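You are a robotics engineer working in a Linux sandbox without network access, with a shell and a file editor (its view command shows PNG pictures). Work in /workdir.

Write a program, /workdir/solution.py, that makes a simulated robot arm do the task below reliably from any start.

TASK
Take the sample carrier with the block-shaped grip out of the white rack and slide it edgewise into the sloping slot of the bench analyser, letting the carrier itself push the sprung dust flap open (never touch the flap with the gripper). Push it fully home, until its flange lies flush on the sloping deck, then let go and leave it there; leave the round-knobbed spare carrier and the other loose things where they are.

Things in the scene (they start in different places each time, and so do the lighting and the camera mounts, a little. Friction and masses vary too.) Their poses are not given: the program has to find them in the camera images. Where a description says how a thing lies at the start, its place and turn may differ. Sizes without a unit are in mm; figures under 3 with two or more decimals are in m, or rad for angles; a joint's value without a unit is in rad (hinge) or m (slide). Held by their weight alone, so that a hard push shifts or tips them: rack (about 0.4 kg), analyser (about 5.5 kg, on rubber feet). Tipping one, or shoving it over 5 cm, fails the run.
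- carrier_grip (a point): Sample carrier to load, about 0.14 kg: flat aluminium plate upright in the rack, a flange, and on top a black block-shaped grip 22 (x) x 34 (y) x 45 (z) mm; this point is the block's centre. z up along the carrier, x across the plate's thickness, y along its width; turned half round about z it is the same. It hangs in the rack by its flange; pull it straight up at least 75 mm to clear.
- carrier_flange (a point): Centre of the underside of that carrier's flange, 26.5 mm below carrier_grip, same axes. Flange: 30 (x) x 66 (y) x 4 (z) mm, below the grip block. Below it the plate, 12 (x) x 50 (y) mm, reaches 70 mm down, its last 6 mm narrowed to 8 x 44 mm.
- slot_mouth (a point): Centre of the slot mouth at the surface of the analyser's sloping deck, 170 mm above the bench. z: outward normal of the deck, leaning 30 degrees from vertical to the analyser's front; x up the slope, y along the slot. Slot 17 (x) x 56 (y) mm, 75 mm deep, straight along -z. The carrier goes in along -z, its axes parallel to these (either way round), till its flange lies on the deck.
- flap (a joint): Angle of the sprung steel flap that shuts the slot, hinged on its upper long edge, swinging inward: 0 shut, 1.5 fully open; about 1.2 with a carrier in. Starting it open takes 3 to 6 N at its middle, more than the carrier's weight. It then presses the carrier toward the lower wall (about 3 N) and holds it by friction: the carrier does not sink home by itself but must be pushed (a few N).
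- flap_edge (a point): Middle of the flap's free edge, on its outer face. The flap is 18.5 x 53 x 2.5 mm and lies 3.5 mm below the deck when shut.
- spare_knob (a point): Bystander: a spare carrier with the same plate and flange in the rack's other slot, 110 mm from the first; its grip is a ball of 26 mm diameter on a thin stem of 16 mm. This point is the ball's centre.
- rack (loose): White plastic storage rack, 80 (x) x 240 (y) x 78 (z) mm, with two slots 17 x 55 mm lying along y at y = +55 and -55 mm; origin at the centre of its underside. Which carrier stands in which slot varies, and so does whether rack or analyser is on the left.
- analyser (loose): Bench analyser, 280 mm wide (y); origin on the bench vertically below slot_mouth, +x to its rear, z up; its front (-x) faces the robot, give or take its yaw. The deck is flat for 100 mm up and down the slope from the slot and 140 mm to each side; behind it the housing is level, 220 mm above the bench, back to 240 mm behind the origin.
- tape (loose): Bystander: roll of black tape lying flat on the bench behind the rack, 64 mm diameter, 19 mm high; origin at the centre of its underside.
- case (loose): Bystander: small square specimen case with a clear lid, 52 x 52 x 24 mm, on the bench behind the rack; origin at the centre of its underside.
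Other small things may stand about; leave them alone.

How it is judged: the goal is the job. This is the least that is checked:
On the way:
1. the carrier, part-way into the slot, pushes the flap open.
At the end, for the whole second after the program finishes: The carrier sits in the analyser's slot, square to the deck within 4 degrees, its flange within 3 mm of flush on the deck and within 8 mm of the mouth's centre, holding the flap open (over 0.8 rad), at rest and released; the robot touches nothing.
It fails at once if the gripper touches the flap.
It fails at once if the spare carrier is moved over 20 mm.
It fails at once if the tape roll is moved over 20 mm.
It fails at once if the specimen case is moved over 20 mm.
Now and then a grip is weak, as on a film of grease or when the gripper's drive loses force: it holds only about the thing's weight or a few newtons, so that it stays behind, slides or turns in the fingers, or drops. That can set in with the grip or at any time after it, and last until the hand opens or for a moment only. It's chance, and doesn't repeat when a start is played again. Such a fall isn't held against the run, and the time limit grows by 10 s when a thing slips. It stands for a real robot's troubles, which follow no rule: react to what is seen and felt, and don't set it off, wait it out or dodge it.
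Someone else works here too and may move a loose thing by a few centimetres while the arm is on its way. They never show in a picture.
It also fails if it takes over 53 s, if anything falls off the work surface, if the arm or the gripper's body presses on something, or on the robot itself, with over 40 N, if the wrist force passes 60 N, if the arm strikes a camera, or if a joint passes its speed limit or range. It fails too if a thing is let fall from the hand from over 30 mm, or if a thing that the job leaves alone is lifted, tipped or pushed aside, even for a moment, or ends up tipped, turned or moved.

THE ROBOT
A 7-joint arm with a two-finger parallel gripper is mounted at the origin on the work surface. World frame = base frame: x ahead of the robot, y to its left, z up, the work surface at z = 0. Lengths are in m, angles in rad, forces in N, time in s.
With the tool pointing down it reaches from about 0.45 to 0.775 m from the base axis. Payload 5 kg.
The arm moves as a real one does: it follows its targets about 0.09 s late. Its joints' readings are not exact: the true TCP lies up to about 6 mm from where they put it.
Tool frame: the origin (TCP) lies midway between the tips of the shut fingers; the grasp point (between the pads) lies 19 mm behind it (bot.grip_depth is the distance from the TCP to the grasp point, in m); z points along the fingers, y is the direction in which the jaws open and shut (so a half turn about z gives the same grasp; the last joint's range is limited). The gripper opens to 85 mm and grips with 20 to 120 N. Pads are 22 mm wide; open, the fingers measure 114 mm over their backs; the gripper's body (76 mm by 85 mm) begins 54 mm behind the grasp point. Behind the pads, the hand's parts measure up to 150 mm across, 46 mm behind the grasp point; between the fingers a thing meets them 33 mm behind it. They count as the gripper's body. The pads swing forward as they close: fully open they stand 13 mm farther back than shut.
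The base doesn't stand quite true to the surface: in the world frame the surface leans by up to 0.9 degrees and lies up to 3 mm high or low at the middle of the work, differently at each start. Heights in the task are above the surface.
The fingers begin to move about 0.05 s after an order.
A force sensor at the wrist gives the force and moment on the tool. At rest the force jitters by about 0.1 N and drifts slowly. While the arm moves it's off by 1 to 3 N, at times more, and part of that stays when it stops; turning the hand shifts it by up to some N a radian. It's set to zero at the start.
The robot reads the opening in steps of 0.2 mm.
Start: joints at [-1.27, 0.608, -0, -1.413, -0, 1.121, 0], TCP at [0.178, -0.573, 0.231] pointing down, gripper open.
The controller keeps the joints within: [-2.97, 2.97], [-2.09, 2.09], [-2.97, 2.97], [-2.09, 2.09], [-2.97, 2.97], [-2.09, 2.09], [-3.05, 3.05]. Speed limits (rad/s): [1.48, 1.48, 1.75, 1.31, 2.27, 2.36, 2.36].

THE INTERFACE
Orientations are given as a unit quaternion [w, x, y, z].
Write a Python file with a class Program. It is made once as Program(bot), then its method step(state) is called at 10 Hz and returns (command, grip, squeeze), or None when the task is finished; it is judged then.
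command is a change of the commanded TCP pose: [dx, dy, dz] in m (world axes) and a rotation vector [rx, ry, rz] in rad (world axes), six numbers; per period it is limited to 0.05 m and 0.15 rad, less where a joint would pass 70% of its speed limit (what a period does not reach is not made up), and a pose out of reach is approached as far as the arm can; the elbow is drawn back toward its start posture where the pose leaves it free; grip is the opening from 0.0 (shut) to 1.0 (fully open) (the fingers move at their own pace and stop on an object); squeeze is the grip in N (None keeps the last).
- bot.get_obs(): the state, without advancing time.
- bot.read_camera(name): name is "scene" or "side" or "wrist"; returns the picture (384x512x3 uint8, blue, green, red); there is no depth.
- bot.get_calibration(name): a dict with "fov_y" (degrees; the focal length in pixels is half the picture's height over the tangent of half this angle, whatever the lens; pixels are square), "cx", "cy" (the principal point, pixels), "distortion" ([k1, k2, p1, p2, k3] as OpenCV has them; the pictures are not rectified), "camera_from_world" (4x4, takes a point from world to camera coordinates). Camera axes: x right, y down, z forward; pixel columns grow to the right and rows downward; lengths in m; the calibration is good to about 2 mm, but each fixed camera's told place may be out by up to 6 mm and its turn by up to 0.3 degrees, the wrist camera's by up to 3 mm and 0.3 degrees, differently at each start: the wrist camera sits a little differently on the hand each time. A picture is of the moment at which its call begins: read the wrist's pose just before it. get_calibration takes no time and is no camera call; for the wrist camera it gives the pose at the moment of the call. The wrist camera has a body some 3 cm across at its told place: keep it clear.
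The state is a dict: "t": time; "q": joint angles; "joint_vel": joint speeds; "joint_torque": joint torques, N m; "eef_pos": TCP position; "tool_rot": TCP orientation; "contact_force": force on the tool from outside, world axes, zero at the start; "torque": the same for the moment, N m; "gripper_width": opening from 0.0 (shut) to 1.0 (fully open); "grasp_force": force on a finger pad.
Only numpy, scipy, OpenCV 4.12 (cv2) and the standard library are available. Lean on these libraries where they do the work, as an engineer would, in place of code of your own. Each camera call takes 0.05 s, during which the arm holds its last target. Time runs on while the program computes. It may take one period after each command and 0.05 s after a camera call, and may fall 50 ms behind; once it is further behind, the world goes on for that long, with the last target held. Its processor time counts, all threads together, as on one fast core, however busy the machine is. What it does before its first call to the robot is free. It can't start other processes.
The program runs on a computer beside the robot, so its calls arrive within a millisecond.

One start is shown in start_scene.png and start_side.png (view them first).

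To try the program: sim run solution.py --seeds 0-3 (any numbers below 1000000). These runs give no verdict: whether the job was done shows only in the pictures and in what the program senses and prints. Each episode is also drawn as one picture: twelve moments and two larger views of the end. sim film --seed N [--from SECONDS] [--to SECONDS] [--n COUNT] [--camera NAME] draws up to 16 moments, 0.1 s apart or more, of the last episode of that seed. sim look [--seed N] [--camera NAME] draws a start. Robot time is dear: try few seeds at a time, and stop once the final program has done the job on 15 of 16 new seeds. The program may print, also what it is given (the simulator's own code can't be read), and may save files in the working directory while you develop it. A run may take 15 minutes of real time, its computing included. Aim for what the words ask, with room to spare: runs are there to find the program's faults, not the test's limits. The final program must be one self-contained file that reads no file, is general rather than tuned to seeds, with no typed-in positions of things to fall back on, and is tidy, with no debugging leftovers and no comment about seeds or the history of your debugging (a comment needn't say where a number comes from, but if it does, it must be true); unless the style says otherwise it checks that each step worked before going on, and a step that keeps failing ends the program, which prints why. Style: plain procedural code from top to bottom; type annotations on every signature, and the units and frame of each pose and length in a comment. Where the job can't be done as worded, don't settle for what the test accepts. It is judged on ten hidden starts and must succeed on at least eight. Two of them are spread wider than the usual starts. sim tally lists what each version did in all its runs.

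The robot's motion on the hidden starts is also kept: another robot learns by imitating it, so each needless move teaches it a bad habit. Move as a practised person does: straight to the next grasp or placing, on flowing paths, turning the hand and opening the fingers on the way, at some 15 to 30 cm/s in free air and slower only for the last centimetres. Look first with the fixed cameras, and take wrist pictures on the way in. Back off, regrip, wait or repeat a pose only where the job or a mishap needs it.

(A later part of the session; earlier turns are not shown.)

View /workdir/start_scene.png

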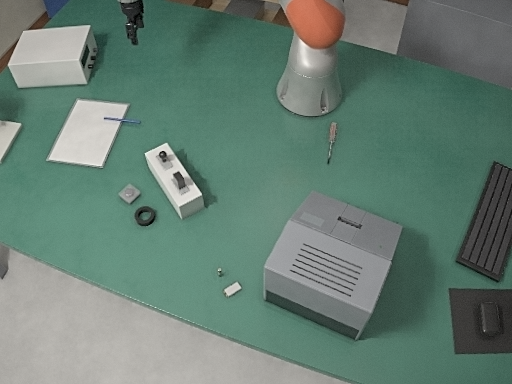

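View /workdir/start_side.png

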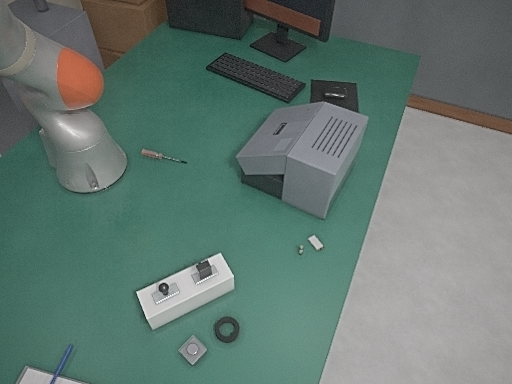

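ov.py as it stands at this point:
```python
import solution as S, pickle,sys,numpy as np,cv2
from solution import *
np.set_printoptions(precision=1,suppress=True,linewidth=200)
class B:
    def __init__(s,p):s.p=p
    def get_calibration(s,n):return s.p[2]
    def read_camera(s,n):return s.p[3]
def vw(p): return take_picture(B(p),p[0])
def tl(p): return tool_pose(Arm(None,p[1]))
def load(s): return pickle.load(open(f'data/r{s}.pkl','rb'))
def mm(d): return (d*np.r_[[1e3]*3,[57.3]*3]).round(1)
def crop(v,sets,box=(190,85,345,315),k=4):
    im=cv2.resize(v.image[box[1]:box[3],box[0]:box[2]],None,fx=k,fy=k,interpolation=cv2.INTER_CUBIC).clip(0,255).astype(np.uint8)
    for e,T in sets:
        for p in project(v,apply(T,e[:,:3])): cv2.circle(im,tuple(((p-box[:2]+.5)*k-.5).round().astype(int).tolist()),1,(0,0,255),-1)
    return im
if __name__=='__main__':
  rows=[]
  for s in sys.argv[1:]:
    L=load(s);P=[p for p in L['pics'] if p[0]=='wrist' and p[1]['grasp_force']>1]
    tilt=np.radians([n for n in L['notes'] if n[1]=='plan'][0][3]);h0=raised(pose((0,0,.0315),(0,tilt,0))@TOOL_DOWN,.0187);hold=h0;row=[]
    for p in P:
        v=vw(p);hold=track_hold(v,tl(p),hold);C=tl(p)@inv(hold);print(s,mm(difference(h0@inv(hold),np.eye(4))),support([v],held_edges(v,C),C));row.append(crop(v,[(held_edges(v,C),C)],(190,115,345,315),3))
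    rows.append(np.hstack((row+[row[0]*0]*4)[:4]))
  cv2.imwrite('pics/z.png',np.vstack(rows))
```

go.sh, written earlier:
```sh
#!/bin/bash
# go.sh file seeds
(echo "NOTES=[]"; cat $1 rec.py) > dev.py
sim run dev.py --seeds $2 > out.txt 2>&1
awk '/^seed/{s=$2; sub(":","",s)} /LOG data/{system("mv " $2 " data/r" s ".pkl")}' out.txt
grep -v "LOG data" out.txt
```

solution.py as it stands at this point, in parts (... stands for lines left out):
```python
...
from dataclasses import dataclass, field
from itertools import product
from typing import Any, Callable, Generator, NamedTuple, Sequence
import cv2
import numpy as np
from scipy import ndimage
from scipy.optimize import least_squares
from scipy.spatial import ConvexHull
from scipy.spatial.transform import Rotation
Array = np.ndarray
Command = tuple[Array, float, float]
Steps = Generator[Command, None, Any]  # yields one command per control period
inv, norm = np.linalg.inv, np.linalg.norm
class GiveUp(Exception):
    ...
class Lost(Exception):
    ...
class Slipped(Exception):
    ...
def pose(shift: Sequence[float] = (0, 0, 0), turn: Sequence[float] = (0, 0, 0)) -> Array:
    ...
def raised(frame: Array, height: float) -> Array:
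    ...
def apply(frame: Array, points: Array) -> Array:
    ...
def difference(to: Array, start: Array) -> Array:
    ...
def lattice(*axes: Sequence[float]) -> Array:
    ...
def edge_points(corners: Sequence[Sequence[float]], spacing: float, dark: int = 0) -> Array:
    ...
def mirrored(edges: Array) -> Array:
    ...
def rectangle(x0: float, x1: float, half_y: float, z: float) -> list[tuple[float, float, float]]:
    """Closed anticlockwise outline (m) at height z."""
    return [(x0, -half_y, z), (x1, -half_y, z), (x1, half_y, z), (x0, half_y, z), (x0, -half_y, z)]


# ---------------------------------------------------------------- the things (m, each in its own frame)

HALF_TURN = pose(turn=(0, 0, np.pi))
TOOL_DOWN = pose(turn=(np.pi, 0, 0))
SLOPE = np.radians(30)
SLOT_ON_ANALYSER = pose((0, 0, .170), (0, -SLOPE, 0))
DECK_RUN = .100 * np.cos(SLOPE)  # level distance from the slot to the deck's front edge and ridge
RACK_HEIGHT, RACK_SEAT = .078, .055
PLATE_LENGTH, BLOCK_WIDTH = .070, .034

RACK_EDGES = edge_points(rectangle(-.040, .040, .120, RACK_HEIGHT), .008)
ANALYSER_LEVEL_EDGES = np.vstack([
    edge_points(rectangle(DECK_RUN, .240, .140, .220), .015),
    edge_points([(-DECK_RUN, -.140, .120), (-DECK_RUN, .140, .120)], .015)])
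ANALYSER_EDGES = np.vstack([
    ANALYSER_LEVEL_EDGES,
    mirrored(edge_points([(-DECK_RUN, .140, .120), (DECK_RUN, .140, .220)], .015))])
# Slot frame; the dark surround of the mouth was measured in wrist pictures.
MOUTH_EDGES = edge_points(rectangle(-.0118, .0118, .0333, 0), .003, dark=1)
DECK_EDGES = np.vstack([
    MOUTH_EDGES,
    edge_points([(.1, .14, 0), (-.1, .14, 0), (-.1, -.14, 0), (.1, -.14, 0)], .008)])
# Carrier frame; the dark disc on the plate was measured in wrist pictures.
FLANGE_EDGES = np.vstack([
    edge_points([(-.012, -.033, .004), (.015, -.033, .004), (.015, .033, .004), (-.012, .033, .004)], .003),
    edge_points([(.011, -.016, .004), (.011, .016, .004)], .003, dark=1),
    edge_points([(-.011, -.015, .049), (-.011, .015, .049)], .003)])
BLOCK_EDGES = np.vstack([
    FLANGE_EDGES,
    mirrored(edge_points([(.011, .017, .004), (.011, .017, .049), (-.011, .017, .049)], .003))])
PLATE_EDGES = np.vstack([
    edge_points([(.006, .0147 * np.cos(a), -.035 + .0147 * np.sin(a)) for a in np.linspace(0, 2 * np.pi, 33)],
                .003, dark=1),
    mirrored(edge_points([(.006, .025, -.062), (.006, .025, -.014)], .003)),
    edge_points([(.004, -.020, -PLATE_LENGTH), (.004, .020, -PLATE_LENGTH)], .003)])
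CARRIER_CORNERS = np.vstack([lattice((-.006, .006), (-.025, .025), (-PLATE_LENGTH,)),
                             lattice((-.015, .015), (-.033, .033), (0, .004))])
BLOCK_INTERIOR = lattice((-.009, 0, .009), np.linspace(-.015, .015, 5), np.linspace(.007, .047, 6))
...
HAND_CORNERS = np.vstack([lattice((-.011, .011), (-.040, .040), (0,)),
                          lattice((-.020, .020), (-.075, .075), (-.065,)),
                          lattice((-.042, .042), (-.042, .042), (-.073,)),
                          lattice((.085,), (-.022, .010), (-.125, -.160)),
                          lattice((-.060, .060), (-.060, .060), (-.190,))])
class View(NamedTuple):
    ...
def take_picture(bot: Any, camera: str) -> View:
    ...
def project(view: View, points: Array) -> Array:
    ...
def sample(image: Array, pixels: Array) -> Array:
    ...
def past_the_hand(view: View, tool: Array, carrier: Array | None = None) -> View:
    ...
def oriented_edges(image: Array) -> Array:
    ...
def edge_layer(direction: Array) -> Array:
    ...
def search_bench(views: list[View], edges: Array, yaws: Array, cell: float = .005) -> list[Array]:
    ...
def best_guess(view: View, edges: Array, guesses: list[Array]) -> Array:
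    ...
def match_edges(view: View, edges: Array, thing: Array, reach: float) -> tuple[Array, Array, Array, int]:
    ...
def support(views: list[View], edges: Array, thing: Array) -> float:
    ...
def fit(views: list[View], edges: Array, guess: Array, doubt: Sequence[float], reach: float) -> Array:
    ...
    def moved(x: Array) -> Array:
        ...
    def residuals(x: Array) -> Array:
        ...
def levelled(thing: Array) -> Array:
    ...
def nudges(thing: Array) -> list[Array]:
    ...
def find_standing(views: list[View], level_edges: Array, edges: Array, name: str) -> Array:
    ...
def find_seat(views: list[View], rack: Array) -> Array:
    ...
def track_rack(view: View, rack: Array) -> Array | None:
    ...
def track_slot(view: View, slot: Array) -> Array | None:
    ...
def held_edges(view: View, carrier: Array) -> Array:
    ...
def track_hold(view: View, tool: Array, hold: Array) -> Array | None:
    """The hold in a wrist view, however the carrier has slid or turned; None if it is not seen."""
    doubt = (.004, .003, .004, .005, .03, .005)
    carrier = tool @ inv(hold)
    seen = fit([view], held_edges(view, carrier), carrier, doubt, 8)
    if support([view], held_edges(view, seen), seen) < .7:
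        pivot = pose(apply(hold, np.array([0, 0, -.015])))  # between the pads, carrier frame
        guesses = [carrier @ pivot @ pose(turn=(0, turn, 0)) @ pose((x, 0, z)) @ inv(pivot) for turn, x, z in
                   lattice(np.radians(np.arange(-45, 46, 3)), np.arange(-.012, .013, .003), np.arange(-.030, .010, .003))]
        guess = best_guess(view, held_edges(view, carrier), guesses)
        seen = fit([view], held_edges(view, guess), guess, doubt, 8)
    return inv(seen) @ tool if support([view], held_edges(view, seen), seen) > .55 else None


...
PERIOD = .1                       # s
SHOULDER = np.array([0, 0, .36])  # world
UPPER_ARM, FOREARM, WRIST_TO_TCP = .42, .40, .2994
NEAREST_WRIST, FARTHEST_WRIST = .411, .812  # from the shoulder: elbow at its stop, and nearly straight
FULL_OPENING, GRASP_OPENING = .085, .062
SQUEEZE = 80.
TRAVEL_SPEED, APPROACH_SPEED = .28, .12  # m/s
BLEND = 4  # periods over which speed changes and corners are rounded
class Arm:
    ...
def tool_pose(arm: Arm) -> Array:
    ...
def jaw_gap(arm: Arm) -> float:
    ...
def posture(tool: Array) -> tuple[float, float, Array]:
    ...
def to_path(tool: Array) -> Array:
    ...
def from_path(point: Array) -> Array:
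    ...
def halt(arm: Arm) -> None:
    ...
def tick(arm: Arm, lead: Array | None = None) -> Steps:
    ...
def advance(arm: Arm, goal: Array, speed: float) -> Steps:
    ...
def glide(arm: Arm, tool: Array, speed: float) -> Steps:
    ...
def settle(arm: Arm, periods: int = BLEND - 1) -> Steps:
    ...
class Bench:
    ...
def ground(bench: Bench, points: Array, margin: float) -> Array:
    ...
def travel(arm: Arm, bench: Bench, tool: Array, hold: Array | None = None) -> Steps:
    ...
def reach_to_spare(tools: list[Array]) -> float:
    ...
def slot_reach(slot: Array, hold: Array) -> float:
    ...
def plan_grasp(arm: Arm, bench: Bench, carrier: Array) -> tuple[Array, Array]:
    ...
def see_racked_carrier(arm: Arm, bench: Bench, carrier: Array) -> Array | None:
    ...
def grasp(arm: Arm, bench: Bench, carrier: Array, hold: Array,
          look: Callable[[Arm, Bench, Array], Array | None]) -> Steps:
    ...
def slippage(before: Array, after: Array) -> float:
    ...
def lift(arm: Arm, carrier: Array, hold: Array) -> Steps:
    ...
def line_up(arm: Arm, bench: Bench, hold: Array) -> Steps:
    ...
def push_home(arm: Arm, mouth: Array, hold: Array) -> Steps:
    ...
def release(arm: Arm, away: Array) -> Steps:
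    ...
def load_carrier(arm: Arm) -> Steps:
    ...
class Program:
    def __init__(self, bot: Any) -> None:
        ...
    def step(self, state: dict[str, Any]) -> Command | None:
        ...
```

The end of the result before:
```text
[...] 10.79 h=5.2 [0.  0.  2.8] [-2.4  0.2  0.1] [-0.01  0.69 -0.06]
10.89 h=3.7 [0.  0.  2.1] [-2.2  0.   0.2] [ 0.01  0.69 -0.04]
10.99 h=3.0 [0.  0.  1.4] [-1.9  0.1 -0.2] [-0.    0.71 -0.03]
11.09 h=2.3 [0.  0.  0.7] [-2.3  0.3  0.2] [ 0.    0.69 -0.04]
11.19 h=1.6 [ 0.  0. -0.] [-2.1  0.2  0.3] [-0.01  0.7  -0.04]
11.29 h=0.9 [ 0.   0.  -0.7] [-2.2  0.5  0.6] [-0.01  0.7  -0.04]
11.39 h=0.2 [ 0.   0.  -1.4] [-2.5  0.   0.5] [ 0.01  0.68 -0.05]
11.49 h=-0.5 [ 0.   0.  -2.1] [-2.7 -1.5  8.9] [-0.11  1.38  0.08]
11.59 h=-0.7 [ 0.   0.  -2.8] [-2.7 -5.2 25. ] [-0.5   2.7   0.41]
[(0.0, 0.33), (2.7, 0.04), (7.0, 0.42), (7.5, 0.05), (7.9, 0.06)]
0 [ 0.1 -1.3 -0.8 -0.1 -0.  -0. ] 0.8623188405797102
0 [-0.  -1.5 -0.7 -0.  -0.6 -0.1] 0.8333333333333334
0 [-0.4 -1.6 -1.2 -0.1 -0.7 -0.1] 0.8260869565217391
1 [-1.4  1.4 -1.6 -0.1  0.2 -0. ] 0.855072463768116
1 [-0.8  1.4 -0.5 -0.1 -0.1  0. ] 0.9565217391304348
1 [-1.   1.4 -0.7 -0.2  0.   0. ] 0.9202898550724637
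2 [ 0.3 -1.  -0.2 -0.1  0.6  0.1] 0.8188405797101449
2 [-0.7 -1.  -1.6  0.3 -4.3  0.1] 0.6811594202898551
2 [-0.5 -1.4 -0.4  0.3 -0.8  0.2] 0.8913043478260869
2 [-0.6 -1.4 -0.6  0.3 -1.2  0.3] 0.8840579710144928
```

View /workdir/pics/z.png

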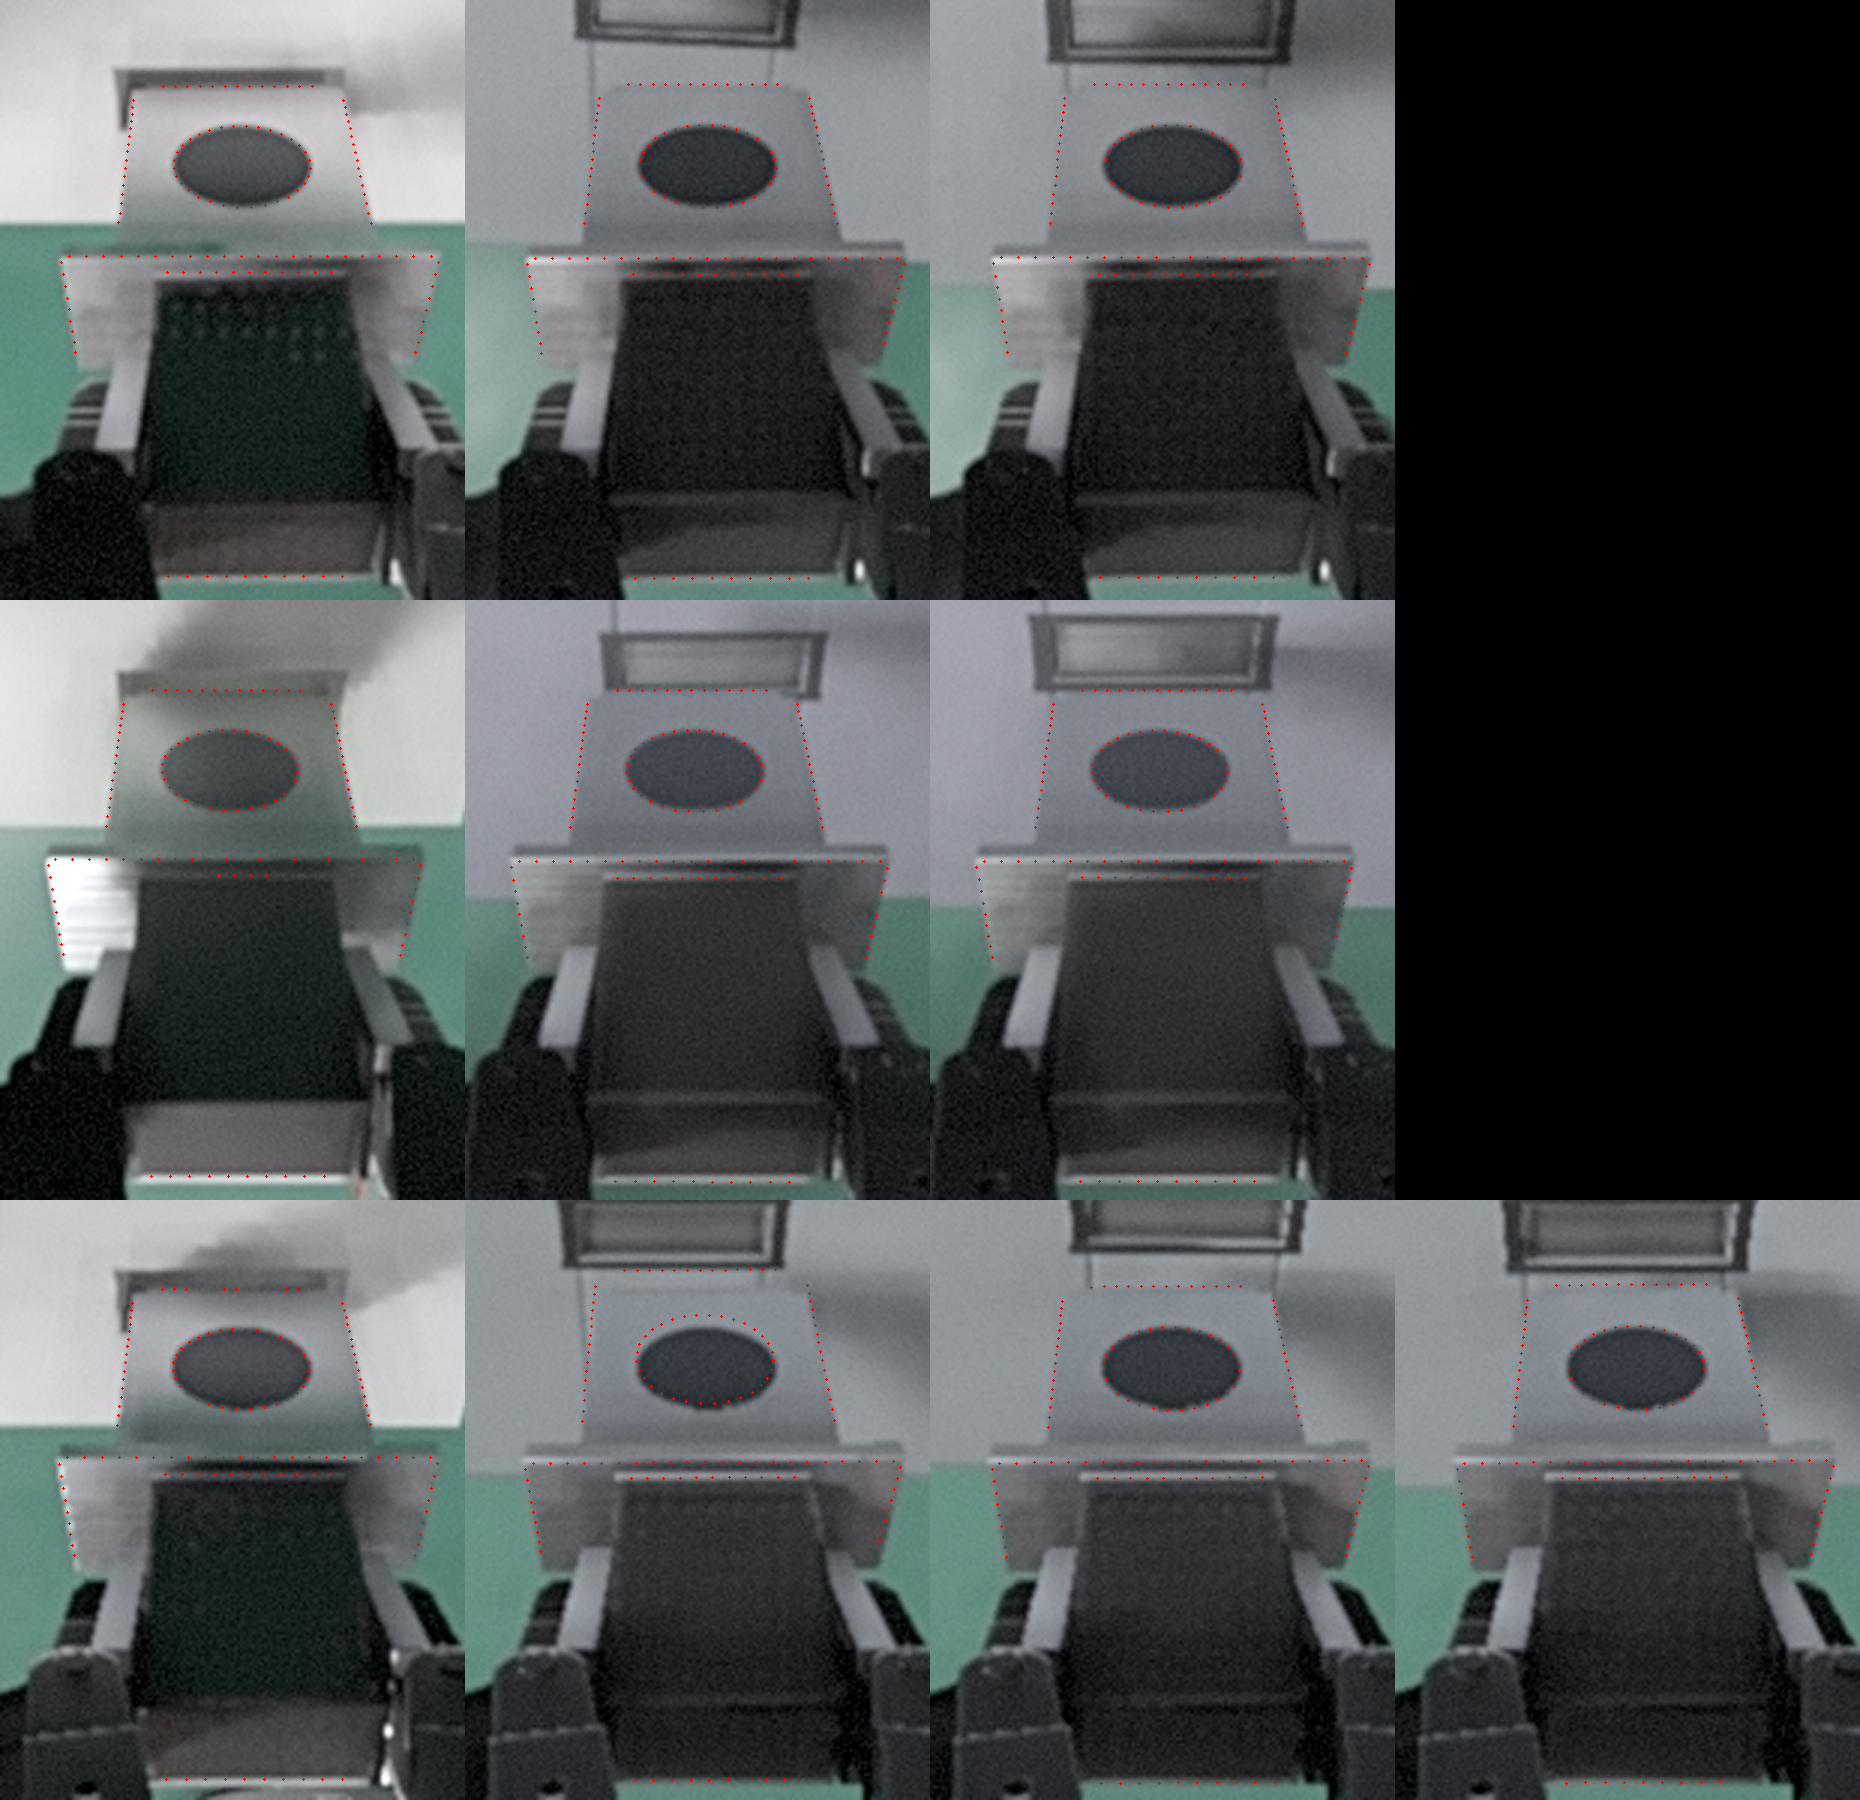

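```bash
cd /workdir; python3 - <<'E'
s=open('solution.py').read()
def rep(a,b):
    global s
    assert s.count(a)==1,a
    s=s.replace(a,b)
rep("""    mirrored(edge_points([(.006, .025, -.062), (.006, .025, -.014)], .003)),
    edge_points([(.004, -.020, -PLATE_LENGTH), (.004, .020, -PLATE_LENGTH)], .003)])""","""    mirrored(edge_points([(.006, .025, -.062), (.006, .025, -.014)], .003))])""")
rep("np.linspace(0, 2 * np.pi, 33)","np.linspace(0, 2 * np.pi, 49)")
rep("[(.011, -.016, .004), (.011, .016, .004)]","[(.011, -.016, .005), (.011, .016, .005)]")
rep("[(-.011, -.015, .049), (-.011, .015, .049)]","[(-.0105, -.015, .0485), (-.0105, .015, .0485)]")
rep("carrier, doubt, 8)\n    if","carrier, doubt, 4)\n    if")
open('solution.py','w').write(s)
E
python3 ov.py 0 1 2; ./go.sh solution.py 3-10
```

```text
0 [ 0.6 -1.3 -0.2 -0.  -0.3 -0. ] 0.9574468085106383
0 [ 0.2 -1.5 -0.4  0.1 -0.6  0. ] 0.9716312056737588
0 [ 0.2 -1.5 -0.4  0.  -0.5  0. ] 0.9787234042553191
1 [-0.5  1.4 -0.6 -0.   0.5 -0.1] 0.9574468085106383
1 [-0.6  1.4 -0.5 -0.2  0.4 -0.2] 0.9716312056737588
1 [-0.5  1.5 -0.5 -0.2  0.4 -0.2] 0.9574468085106383
2 [ 0.6 -1.   0.4 -0.1  0.1 -0. ] 0.9574468085106383
2 [ 0.1 -1.2  0.2  0.1 -0.5  0. ] 0.9645390070921985
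2 [ 0.1 -1.3  0.2  0.1 -0.5  0.1] 0.9574468085106383
2 [ 0.  -1.3  0.   0.1 -0.5  0.1] 0.9929078014184397
seed 3: ran (15.71 s, 0.36 s of it while the program computed)
  peaks (forces smoothed over 0.04 s; joint_speed as a share of its limit): {'wrist_N': 41.36, 'joint_speed': 0.41}; upsets: ['analyser was moved 25 mm at 2.0 s']
  printed:
    0.00 plan 0.0367 32.0 -0.773
    4.29 rack [-5.1 -1.2  1.7  0.  -0.  -1.2] [-0.8 -0.7 -0.1 -0.  -0.  -0.5] 0.7048
    4.64 rack [-0.6  0.4 -0.9  0.   0.   0.2] [-1.4 -0.5 -0.5 -0.  -0.  -0.3] 0.8381
    4.99 rack [-0.3  0.4 -0.4  0.   0.  -0.1] [-1.8 -0.4 -0.5  0.  -0.  -0.4] 0.8286
    6.64 lift [ 0.5 -0.8  0.1  0.  -0.6  0. ]
    8.79 line 0.0008 [-18.8  21.9   8.3   0.3  -0.5  -0.6]
    9.21 line 0.0003 [ 0.1  0.2 -0.3  0.  -0.   0. ]
    9.66 line 0.0002 [ 0.4 -0.5  0.6 -0.1 -0.4 -0.3]
    14.21 final [-3.6 -0.4 -1.  -0.3  0.1 -0.1] 0.8571
seed 4: ran (13.8 s, 0.2 s of it while the program computed)
  peaks (forces smoothed over 0.04 s; joint_speed as a share of its limit): {'wrist_N': 19.73, 'joint_speed': 0.34}
  printed:
    0.00 plan 0.038 26.0 0.2679
    2.00 rack [ 2.2 -0.7  3.9 -0.1  0.1 -0. ] [-0.4  0.8 -1.1 -0.1 -0.   0.6] 0.8857
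    2.35 rack [ 0.2 -0.3  0.3 -0.1  0.  -0.5] [-0.5  0.7 -0.7 -0.1 -0.   0.2] 0.9429
    2.70 rack [ 0.3 -0.2 -0.2 -0.1  0.1  0.1] [-0.5  0.5 -0.9 -0.2  0.   0.3] 0.9048
    4.35 lift [ 0.  -1.   0.   0.1  0.3  0.1]
    7.40 line 0.0005 [ 8.9 -1.4 -2.5 -0.7  0.6 -0.4]
    7.85 line 0.0001 [ 0.4 -0.1  0.2 -0.1  0.1 -0.1]
    12.30 final [-3.  -0.4 -0.1  0.1 -0.2  0.4] 0.9143
seed 5: ran (15.4 s, 0.2 s of it while the program computed)
  peaks (forces smoothed over 0.04 s; joint_speed as a share of its limit): {'wrist_N': 27.07, 'joint_speed': 0.54}
  printed:
    0.00 plan 0.038 34.0 2.5855
    4.20 rack [ 0.7  1.3  0.4  0.1 -0.1 -1.9] [ 0.  -2.   0.3  0.1  0.  -0.6] 0.819
    4.55 rack [ 0.1 -0.  -0.8  0.  -0.1  0.6] [ 0.1 -2.   0.1  0.1 -0.   0.1] 0.8381
    4.90 rack [ 0.3  0.1  0.3  0.1 -0.   0.7] [ 0.1 -2.1  0.7  0.2 -0.   0.9] 0.9048
    6.55 lift [-0.1 -2.   0.1 -0.  -0.   0. ]
    9.00 line 0.0018 [-2.   0.1 -4.1  0.6 -0.1 -1.2]
    9.45 line 0.0001 [-0.1 -0.4 -0.3 -0.3 -0.1  0.2]
    13.90 final [-3.3  0.  -0.2 -0.1  0.   0.3] 0.8381
seed 6: ran (13.09 s, 0.29 s of it while the program computed)
  peaks (forces smoothed over 0.04 s; joint_speed as a share of its limit): {'wrist_N': 24.87, 'joint_speed': 0.36}
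  printed:
    0.00 plan 0.038 26.0 0.3811
    2.09 rack [-4.2 -6.4  6.2 -0.1  0.1 -0.5] [-1.   0.4 -1.8 -0.  -0.  -0.1] 0.981
    2.44 rack [ 0.2  0.1 -0.2  0.  -0.  -0.1] [-1.3  0.3 -1.7  0.  -0.  -0.1] 0.9714
    2.79 rack [-0.  -0.  -0.4  0.  -0.  -0.1] [-2.   0.3 -2.   0.  -0.  -0.3] 1.0
    4.54 lift [-0.1 -1.7  0.2 -0.   0.7 -0.1]
    6.59 line 0.0004 [ 2.4 -5.3  6.4 -0.   0.7 -0.3]
    6.94 line 0.0001 [-0.1  0.   0.  -0.   0.  -0.1]
    11.59 final [-2.8 -0.2 -1.   0.1 -1.1  0. ] 1.0
seed 7: ran (15.98 s, 0.18 s of it while the program computed)
  peaks (forces smoothed over 0.04 s; joint_speed as a share of its limit): {'wrist_N': 16.34, 'joint_speed': 0.42}
  printed:
    0.00 plan 0.0379 20.0 -0.2532
    4.58 rack [ 5.  -5.5  7.1  0.   0.  -1.2] [-1.3 -0.8 -0.4  0.1 -0.  -1.1] 1.0
    4.93 rack [ 0.   0.2 -0.5  0.   0.  -0.4] [-1.3 -0.9 -0.6  0.1 -0.  -1.5] 0.9714
    5.28 rack [ 0.5  0.2 -0.2  0.   0.   0.3] [-1.2 -1.  -0.5  0.1  0.  -1.2] 0.981
    6.93 lift [ 0.   0.3 -0.5 -0.  -0.9 -0. ]
    9.58 line 0.0005 [ 1.4 -1.5 -0.1  0.4 -0.2 -1.2]
    10.03 line 0.0005 [ 0.3  0.  -0.1  0.1  0.   0. ]
    14.48 final [-3.8  0.1 -1.1 -0.2  0.1  0.5] 0.9619
seed 8: ran (13.77 s, 0.17 s of it while the program computed)
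  peaks (forces smoothed over 0.04 s; joint_speed as a share of its limit): {'wrist_N': 16.43, 'joint_speed': 0.43}
  printed:
    0.00 plan 0.0369 24.0 0.2835
    2.67 rack [0.5 2.8 6.3 0.  0.  0.1] [-0.7  0.4 -1.2 -0.  -0.   0.3] 0.9714
    3.02 rack [ 0.1 -0.3 -0.4 -0.1  0.   0. ] [-0.9  0.3 -1.3 -0.1  0.   0.5] 0.9429
    3.37 rack [ 0.2  0.3  0.  -0.   0.  -0.5] [-1.4  0.7 -1.9 -0.   0.   0.1] 0.9905
    5.02 lift [-0.8 -0.2 -1.   0.1 -0.   0. ]
    7.47 line 0.0005 [-2.7  1.1  5.4 -0.5 -0.3  0.2]
    7.82 line 0.0001 [ 0.6  0.2  0.1 -0.3 -0.2 -0. ]
    12.27 final [-1.8 -0.5  0.2  0.2 -1.4 -0.2] 0.9905
seed 9: ran (15.05 s, 0.15 s of it while the program computed)
  peaks (forces smoothed over 0.04 s; joint_speed as a share of its limit): {'wrist_N': 15.9, 'joint_speed': 0.57}
  printed:
    0.00 plan 0.0258 16.0 -0.0531
    3.75 rack [ 3.8 -8.1  4.8 -0.1  0.  -0.6] [-0.4  0.9 -0.2 -0.   0.   0.2] 0.8476
    4.10 rack [-0.1 -0.5 -0.  -0.   0.  -0.4] [-0.7  0.9 -0.1 -0.1 -0.  -0.3] 0.8857
    4.45 rack [-0.2  0.1 -0.7  0.1 -0.1  0.2] [-1.2  1.  -0.5 -0.   0.  -0.1] 0.9238
    6.10 lift [-0.6 -2.2 -0.1 -0.1  0.  -0.1]
    8.85 line 0.0004 [ 3.9 -6.7  4.8 -0.1 -0.3 -0. ]
    9.20 line 0.0002 [ 1.   0.2 -0.2 -0.  -0.2 -0.2]
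    13.55 final [-4.6  0.3 -0.8 -0.1  0.2 -0.3] 0.781
seed 10: ran (13.52 s, 0.23 s of it while the program computed)
  peaks (forces smoothed over 0.04 s; joint_speed as a share of its limit): {'wrist_N': 21.66, 'joint_speed': 0.38}
  printed:
    0.00 plan 0.038 26.0 0.4067
    2.23 rack [-1.  -7.   4.1 -0.   0.1  1.1] [-0.7  0.  -1.   0.   0.   0.1] 0.9524
    2.58 rack [-0.3 -0.  -0.8 -0.   0.1 -0.3] [-1.2 -0.2 -1.5 -0.   0.  -0.2] 0.9524
    2.92 rack [ 0.1 -0.2 -0.4  0.  -0.   0.3] [-1.7 -0.6 -1.8 -0.   0.  -0. ] 0.9238
    4.58 lift [-0.5  1.4 -0.4  0.   0.4 -0. ]
    7.03 line 0.0009 [ 1.5 -8.8  1.9  0.   0.5  0.1]
    7.47 line 0.0002 [ 0.2 -0.2  0.5  0.1 -0.  -0.1]
    12.03 final [-2.6 -0.1 -0.6  0.3 -1.3 -0.5] 0.9905
seed 3 drawn, picture: /workdir/pics/film_25_3.png
seed 4 drawn, picture: /workdir/pics/film_25_4.png
seed 5 drawn, picture: /workdir/pics/film_25_5.png
seed 6 drawn, picture: /workdir/pics/film_25_6.png
seed 7 drawn, picture: /workdir/pics/film_25_7.png
seed 8 drawn, picture: /workdir/pics/film_25_8.png
seed 9 drawn, picture: /workdir/pics/film_25_9.png
seed 10 drawn, picture: /workdir/pics/film_25_10.png
8 run
```

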